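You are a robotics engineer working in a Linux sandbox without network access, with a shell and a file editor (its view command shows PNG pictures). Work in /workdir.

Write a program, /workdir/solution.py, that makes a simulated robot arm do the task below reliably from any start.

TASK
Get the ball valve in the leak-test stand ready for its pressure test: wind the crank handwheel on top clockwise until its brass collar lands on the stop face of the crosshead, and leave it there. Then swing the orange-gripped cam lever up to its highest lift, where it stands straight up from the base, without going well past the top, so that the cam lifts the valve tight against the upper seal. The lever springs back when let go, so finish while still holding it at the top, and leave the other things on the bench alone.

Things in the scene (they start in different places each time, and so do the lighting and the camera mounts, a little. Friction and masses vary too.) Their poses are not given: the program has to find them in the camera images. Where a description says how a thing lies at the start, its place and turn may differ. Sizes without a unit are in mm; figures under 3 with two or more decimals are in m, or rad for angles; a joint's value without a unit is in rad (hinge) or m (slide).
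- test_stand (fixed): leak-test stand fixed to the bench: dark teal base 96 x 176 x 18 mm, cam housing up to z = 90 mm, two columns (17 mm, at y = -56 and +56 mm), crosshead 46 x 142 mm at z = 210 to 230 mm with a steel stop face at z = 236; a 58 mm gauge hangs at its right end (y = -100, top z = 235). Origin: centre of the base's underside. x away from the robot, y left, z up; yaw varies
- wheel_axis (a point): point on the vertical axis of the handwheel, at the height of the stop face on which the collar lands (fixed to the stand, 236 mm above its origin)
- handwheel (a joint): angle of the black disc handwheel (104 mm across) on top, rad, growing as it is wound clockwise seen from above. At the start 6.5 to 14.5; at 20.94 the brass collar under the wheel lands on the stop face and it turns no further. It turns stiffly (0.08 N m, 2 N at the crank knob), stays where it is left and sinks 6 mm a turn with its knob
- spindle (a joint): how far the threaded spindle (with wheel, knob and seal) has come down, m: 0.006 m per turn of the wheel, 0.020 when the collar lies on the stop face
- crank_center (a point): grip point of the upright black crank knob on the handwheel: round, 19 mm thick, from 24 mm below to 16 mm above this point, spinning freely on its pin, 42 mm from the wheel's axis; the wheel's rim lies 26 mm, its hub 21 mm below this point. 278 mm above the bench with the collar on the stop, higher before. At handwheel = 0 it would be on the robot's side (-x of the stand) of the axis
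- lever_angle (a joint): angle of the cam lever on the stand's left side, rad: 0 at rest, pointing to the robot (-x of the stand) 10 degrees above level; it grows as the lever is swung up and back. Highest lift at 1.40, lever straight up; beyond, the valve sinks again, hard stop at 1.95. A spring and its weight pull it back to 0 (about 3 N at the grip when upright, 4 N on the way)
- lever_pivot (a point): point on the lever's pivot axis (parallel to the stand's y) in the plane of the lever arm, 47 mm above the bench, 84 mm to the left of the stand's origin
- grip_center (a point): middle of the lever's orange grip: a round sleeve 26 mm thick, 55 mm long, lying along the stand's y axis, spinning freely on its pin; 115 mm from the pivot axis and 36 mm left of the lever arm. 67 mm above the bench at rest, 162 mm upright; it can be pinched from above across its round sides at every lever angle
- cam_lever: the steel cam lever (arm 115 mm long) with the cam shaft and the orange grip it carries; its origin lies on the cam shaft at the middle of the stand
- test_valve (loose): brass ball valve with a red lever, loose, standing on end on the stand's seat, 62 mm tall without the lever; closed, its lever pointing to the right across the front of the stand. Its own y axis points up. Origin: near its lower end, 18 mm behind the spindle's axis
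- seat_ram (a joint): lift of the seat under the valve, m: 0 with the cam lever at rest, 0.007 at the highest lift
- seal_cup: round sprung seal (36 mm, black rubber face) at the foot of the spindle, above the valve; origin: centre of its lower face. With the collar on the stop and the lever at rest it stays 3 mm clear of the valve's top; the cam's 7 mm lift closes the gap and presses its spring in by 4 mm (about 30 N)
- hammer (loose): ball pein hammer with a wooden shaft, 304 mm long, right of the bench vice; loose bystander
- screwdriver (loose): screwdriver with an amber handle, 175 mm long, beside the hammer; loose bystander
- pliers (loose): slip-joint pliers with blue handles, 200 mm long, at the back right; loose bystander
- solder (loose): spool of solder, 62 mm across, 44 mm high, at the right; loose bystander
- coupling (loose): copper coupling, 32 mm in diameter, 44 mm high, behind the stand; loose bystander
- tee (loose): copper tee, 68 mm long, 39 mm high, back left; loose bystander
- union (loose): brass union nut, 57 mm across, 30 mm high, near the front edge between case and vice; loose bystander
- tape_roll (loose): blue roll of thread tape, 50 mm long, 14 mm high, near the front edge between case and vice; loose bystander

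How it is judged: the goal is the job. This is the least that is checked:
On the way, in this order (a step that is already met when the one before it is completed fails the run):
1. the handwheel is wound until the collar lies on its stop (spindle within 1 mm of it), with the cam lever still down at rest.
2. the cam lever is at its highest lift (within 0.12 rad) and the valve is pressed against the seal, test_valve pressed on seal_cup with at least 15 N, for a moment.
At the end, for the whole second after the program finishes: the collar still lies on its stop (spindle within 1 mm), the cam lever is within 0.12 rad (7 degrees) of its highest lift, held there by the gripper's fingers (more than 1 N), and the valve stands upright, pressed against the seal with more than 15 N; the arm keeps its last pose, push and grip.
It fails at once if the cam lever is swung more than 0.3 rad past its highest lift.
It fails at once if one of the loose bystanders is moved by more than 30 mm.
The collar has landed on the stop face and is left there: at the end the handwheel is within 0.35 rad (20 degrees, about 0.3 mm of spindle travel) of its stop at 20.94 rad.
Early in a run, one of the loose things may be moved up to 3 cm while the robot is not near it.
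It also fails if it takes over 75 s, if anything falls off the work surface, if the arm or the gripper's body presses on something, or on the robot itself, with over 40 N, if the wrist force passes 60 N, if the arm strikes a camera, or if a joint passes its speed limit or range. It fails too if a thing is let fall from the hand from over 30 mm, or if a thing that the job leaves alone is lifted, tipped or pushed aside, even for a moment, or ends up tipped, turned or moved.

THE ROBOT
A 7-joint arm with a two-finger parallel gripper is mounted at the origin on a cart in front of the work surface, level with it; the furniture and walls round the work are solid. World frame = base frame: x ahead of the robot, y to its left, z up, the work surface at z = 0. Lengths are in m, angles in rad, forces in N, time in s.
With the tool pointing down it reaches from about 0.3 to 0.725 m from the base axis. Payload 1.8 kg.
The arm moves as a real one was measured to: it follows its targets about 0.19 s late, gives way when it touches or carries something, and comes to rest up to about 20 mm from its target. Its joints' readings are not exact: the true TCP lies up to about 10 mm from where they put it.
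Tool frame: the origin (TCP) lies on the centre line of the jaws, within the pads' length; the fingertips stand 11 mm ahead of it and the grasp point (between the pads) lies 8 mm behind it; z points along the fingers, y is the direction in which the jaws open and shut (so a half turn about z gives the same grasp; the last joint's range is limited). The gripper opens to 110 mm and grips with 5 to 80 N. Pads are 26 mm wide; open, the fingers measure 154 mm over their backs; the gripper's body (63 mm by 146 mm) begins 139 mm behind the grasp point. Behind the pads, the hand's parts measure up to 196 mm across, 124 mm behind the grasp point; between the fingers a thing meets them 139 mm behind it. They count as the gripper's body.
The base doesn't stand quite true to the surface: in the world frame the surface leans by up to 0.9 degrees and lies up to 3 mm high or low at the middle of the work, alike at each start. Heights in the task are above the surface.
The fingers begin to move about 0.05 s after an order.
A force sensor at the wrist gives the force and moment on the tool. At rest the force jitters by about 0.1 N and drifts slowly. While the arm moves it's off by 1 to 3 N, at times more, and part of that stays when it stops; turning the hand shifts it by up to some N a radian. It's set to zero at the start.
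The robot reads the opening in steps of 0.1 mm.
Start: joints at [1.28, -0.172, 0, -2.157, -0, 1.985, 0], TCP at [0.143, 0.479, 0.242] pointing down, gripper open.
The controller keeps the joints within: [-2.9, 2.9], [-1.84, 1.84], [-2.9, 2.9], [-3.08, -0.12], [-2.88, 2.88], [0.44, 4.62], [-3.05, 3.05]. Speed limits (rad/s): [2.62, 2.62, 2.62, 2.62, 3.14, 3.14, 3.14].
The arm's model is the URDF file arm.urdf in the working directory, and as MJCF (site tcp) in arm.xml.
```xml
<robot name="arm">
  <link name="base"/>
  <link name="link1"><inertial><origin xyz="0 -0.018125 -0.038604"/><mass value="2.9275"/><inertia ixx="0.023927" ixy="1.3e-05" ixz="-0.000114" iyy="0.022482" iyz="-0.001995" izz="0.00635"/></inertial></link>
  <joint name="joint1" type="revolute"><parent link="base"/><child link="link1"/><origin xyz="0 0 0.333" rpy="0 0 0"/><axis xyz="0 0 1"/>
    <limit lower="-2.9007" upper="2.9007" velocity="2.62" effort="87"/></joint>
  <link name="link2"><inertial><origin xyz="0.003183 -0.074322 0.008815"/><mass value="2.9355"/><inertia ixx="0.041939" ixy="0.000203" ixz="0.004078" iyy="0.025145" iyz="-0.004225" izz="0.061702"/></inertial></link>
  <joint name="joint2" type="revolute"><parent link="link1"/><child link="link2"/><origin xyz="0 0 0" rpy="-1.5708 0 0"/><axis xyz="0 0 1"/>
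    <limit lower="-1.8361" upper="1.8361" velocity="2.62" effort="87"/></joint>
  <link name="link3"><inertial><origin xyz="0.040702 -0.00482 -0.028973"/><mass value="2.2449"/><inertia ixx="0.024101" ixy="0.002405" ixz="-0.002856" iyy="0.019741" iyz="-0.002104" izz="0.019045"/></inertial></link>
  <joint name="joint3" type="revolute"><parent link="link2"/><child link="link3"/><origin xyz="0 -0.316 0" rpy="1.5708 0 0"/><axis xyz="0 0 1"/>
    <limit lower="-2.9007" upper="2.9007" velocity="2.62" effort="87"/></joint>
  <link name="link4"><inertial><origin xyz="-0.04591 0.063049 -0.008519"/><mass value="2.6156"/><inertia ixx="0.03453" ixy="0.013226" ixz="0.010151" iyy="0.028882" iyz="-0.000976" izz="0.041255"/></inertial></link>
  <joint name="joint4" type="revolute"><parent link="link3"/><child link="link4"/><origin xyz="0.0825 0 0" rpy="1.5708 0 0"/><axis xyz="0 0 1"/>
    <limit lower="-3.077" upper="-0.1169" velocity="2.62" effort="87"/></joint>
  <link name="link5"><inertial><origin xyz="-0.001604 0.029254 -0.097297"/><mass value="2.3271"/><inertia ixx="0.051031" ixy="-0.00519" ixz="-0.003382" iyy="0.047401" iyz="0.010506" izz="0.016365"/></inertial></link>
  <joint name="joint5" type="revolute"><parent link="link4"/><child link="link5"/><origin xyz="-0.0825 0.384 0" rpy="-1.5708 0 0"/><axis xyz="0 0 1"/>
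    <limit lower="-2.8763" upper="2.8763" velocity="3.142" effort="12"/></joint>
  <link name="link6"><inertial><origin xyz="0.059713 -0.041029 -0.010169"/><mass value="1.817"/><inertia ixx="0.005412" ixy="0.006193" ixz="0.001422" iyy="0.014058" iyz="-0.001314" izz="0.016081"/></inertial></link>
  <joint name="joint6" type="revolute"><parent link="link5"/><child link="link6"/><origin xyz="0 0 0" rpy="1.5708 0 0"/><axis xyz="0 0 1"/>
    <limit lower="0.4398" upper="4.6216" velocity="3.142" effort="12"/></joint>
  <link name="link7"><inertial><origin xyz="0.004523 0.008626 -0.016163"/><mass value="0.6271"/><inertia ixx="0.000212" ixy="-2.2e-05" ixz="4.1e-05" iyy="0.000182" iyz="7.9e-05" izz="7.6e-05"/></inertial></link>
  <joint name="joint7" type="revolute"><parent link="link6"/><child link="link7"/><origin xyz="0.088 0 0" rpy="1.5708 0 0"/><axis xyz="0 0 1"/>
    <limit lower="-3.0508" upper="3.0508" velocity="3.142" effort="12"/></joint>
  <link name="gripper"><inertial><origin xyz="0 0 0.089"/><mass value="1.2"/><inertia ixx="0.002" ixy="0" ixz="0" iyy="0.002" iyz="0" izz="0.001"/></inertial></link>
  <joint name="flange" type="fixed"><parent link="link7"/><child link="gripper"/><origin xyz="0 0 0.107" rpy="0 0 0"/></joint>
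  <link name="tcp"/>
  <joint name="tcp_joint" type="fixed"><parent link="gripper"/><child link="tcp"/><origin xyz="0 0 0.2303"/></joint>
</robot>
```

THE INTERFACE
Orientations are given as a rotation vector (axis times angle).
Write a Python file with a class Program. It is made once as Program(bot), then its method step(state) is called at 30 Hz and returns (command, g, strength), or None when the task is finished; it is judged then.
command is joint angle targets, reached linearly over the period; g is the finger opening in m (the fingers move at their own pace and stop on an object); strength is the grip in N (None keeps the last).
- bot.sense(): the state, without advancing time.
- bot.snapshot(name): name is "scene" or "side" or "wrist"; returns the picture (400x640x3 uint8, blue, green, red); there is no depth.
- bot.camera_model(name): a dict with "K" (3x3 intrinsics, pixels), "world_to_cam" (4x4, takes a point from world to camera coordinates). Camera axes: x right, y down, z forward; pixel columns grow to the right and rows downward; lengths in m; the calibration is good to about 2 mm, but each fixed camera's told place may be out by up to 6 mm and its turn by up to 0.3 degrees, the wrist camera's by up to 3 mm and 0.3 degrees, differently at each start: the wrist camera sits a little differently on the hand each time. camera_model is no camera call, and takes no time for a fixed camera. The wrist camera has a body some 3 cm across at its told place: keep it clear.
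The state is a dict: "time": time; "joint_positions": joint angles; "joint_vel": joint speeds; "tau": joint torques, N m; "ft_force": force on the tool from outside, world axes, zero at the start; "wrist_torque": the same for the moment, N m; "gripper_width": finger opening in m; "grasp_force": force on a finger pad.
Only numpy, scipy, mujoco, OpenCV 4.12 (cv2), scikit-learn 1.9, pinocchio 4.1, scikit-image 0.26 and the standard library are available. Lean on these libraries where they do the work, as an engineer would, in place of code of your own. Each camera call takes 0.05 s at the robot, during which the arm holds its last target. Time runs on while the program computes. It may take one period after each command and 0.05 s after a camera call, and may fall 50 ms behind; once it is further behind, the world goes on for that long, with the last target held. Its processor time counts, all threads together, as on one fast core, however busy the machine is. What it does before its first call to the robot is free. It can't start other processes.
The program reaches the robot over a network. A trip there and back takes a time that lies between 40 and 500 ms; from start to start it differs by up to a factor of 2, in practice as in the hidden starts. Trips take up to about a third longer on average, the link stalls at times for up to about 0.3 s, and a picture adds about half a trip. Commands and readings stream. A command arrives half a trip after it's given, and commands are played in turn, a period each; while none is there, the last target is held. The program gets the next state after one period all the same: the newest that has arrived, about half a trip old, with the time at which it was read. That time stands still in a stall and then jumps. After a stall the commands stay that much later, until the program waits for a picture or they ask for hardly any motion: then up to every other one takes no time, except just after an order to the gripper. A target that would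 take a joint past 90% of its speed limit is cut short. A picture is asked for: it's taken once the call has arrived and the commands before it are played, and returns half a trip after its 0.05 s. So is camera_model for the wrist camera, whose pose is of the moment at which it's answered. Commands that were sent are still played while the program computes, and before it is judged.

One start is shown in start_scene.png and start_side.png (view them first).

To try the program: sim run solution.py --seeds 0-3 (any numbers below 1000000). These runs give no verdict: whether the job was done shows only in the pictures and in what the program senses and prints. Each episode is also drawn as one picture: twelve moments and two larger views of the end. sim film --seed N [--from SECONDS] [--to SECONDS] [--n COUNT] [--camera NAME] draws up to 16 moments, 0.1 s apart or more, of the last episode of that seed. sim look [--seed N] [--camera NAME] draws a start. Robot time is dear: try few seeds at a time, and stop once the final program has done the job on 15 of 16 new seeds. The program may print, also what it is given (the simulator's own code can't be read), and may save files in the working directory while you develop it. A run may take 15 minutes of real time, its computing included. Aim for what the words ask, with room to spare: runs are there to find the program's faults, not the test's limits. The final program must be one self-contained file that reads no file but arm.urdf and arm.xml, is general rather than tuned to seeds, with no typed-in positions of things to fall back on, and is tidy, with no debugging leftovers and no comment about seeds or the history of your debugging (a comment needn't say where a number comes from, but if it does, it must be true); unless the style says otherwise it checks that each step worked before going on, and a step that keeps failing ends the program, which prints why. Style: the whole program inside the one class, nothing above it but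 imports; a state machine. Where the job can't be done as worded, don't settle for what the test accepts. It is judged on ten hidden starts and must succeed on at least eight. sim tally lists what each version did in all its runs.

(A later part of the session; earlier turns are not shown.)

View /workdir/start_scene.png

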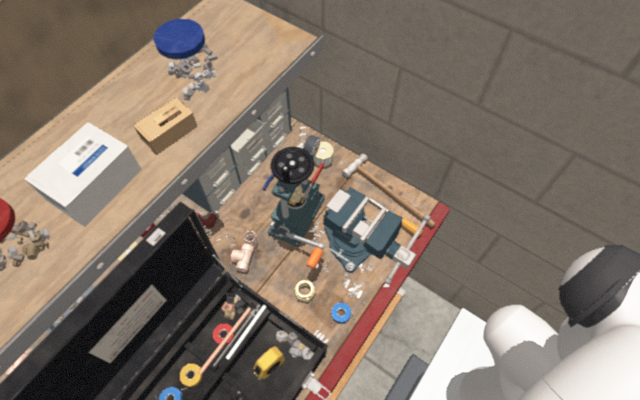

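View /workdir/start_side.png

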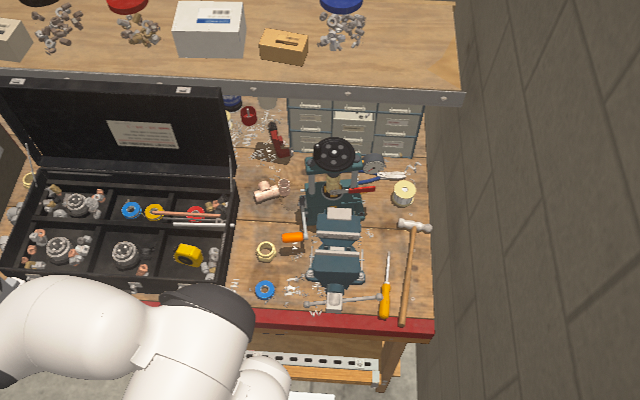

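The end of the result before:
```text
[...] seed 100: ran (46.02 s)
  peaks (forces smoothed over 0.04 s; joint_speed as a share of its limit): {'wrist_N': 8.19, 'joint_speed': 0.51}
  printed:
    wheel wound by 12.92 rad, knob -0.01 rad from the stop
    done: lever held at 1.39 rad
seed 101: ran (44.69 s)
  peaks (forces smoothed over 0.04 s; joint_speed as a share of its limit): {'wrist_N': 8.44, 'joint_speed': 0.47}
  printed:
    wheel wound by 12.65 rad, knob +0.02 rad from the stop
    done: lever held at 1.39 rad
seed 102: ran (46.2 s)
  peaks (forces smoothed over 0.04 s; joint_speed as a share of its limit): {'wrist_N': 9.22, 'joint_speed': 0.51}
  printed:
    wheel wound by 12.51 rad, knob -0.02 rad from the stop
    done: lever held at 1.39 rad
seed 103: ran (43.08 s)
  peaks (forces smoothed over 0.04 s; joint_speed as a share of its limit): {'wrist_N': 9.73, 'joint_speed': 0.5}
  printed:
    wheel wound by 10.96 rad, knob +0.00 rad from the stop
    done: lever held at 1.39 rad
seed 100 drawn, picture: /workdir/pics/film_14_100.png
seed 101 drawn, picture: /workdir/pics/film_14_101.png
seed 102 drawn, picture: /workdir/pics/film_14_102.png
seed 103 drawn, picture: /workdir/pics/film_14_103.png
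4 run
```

```bash
cd /workdir; sim run solution.py --seeds 104-109 | grep -v drawn
```

```text
seed 104: ran (39.92 s)
  peaks (forces smoothed over 0.04 s; joint_speed as a share of its limit): {'wrist_N': 8.31, 'joint_speed': 0.51}
  printed:
    wheel wound by 7.80 rad, knob -0.01 rad from the stop
    done: lever held at 1.39 rad
seed 105: ran (46.0 s)
  peaks (forces smoothed over 0.04 s; joint_speed as a share of its limit): {'wrist_N': 9.33, 'joint_speed': 0.51}
  printed:
    wheel wound by 12.18 rad, knob -0.03 rad from the stop
    done: lever held at 1.40 rad
seed 106: ran (48.8 s)
  peaks (forces smoothed over 0.04 s; joint_speed as a share of its limit): {'wrist_N': 8.26, 'joint_speed': 0.51}
  printed:
    wheel wound by 13.96 rad, knob -0.02 rad from the stop
    done: lever held at 1.39 rad
seed 107: ran (41.18 s)
  peaks (forces smoothed over 0.04 s; joint_speed as a share of its limit): {'wrist_N': 7.74, 'joint_speed': 0.51}
  printed:
    wheel wound by 7.87 rad, knob -0.04 rad from the stop
    done: lever held at 1.39 rad
seed 108: ran (41.68 s)
  peaks (forces smoothed over 0.04 s; joint_speed as a share of its limit): {'wrist_N': 8.96, 'joint_speed': 0.51}
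  printed:
    wheel wound by 9.46 rad, knob -0.02 rad from the stop
    done: lever held at 1.39 rad
seed 109: ran (38.78 s)
  peaks (forces smoothed over 0.04 s; joint_speed as a share of its limit): {'wrist_N': 9.53, 'joint_speed': 0.51}
  printed:
    wheel wound by 6.44 rad, knob -0.02 rad from the stop
    done: lever held at 1.40 rad
6 run
```

```bash
cd /workdir; sim run solution.py --seeds 110-115 | grep -v drawn; sim tally; python3 - <<'E'
import cv2,glob,numpy as np
fs=[glob.glob('pics/film_*_%d.png'%s)[-1] for s in range(100,116)]
I=[cv2.imread(f) for f in fs]
def grid(L,n): return np.vstack([np.hstack(L[i:i+n]) for i in range(0,len(L),n)])
def lab(im,s): im=im.copy(); cv2.putText(im,str(s),(5,im.shape[0]-8),0,.7,(0,255,255),2); return im
cv2.imwrite('pics/end_wrist.png',grid([lab(i[675:1025,60:500],100+k) for k,i in enumerate(I)],4))
cv2.imwrite('pics/end_side.png',grid([lab(cv2.resize(i[790:1050,780:1040],None,fx=1.7,fy=1.7,interpolation=cv2.INTER_CUBIC),100+k) for k,i in enumerate(I)],4))
E
```

View /workdir/pics/end_wrist.png

View /workdir/pics/end_side.png

```text
seed 110: ran (42.42 s)
  peaks (forces smoothed over 0.04 s; joint_speed as a share of its limit): {'wrist_N': 8.68, 'joint_speed': 0.51}
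  printed:
    wheel wound by 10.91 rad, knob -0.02 rad from the stop
    done: lever held at 1.39 rad
seed 111: ran (46.87 s)
  peaks (forces smoothed over 0.04 s; joint_speed as a share of its limit): {'wrist_N': 8.17, 'joint_speed': 0.51}
  printed:
    wheel wound by 12.86 rad, knob +0.00 rad from the stop
    done: lever held at 1.39 rad
seed 112: ran (42.09 s)
  peaks (forces smoothed over 0.04 s; joint_speed as a share of its limit): {'wrist_N': 8.59, 'joint_speed': 0.51}
  printed:
    wheel wound by 8.59 rad, knob -0.06 rad from the stop
    done: lever held at 1.39 rad
seed 113: ran (40.4 s)
  peaks (forces smoothed over 0.04 s; joint_speed as a share of its limit): {'wrist_N': 8.38, 'joint_speed': 0.51}
  printed:
    wheel wound by 8.71 rad, knob +0.01 rad from the stop
    done: lever held at 1.39 rad
seed 114: ran (46.83 s)
  peaks (forces smoothed over 0.04 s; joint_speed as a share of its limit): {'wrist_N': 9.87, 'joint_speed': 0.51}
  printed:
    wheel wound by 13.54 rad, knob -0.02 rad from the stop
    done: lever held at 1.40 rad
seed 115: ran (43.95 s)
  peaks (forces smoothed over 0.04 s; joint_speed as a share of its limit): {'wrist_N': 8.19, 'joint_speed': 0.51}
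  printed:
    wheel wound by 10.98 rad, knob -0.02 rad from the stop
    done: lever held at 1.39 rad
6 run
version 1, dev/probe0.py: 2 runs, on seeds 0-1; peak wrist force 0 N, highest fall 0 mm, largest shift of a thing to be left alone 4 mm
version 2, dev/probe1.py: 1 runs, on seeds 1; peak wrist force 1 N, highest fall 0 mm, largest shift of a thing to be left alone 3 mm
version 3, dev/run.py: 1 runs, on seeds 1; peak wrist force 10 N, highest fall 0 mm, largest shift of a thing to be left alone 3 mm
version 4, dev/run.py: 1 runs, on seeds 0; peak wrist force 9 N, highest fall 0 mm, largest shift of a thing to be left alone 3 mm
version 5, dev/run.py: 4 runs, on seeds 2-5; peak wrist force 10 N, highest fall 0 mm, largest shift of a thing to be left alone 3 mm
version 6, dev/run.py: 1 runs, on seeds 5; peak wrist force 8 N, highest fall 0 mm, largest shift of a thing to be left alone 3 mm
version 7, solution.py as it stands: 16 runs, on seeds 100-115; peak wrist force 10 N, highest fall 0 mm, largest shift of a thing to be left alone 3 mm
```

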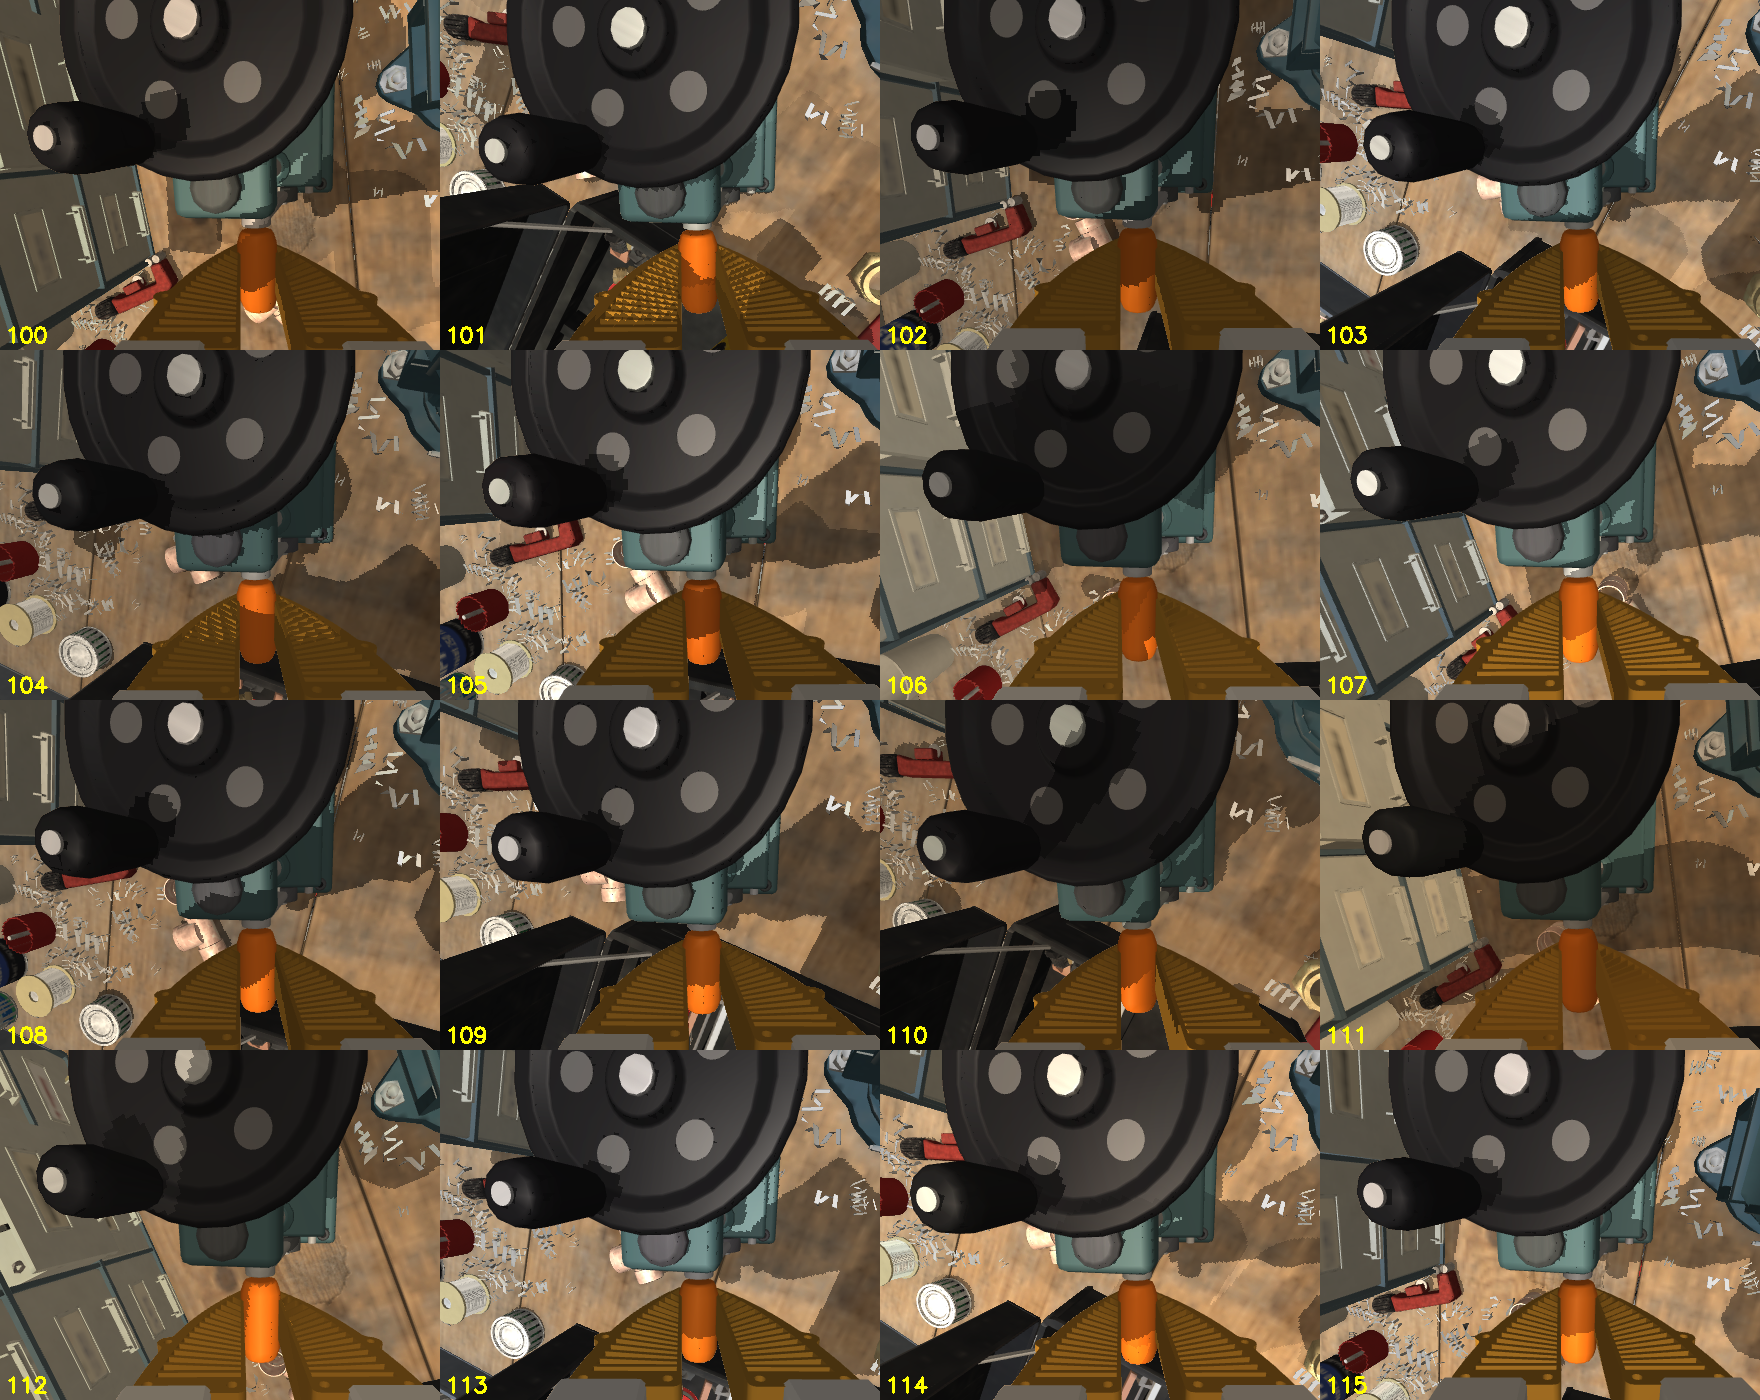

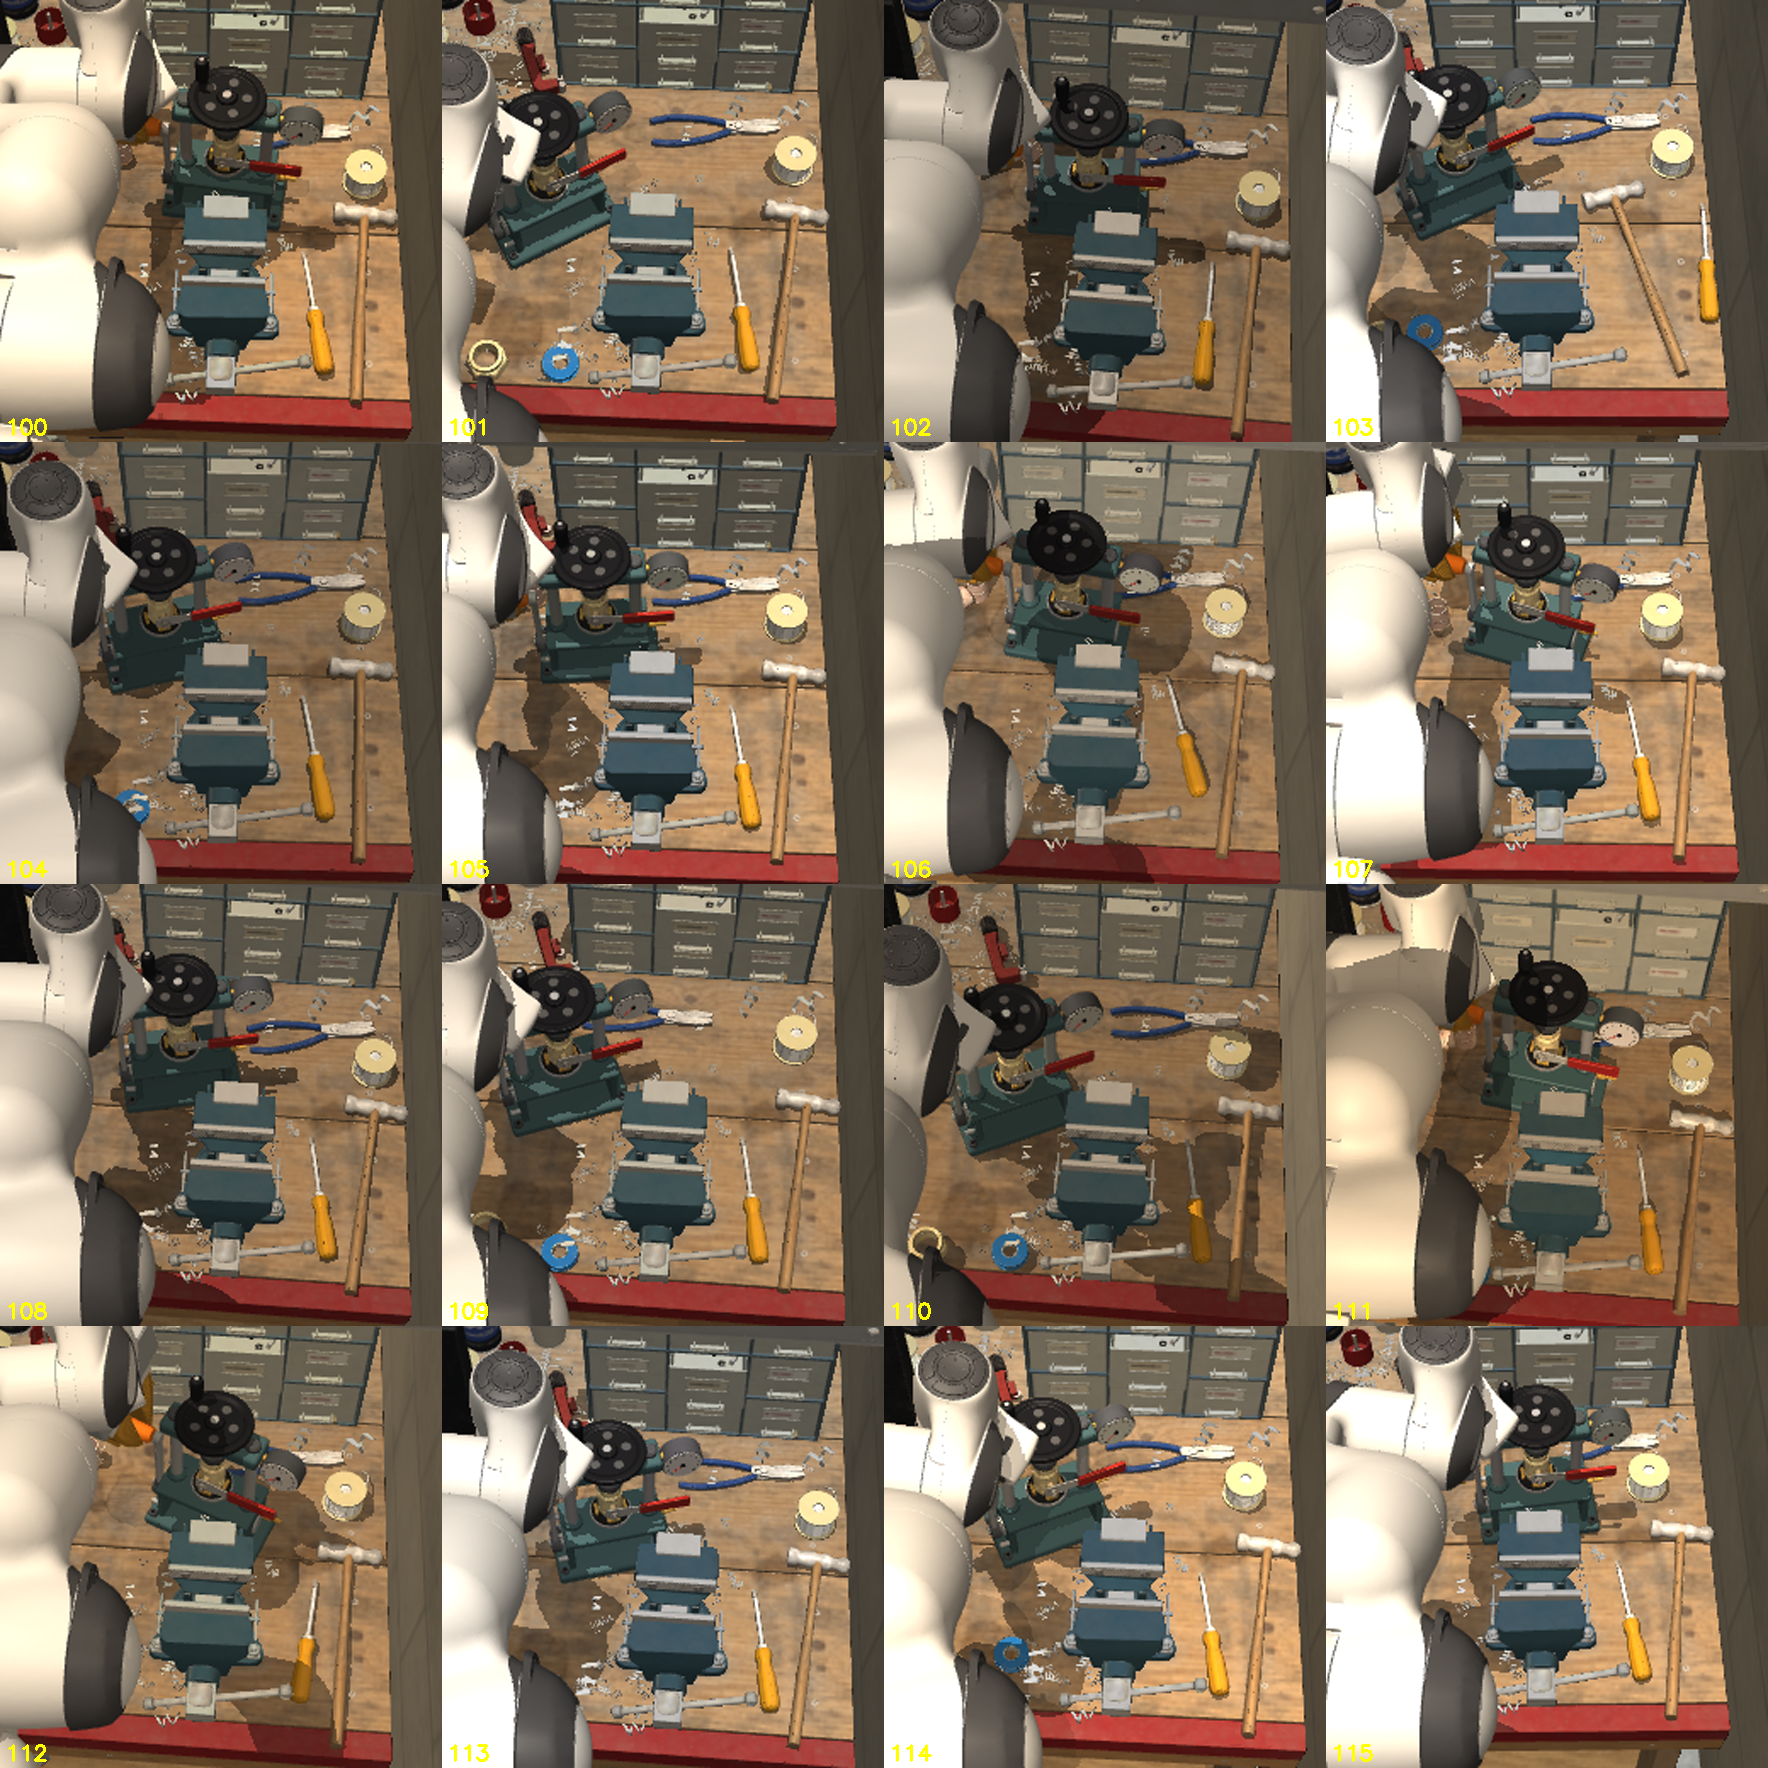

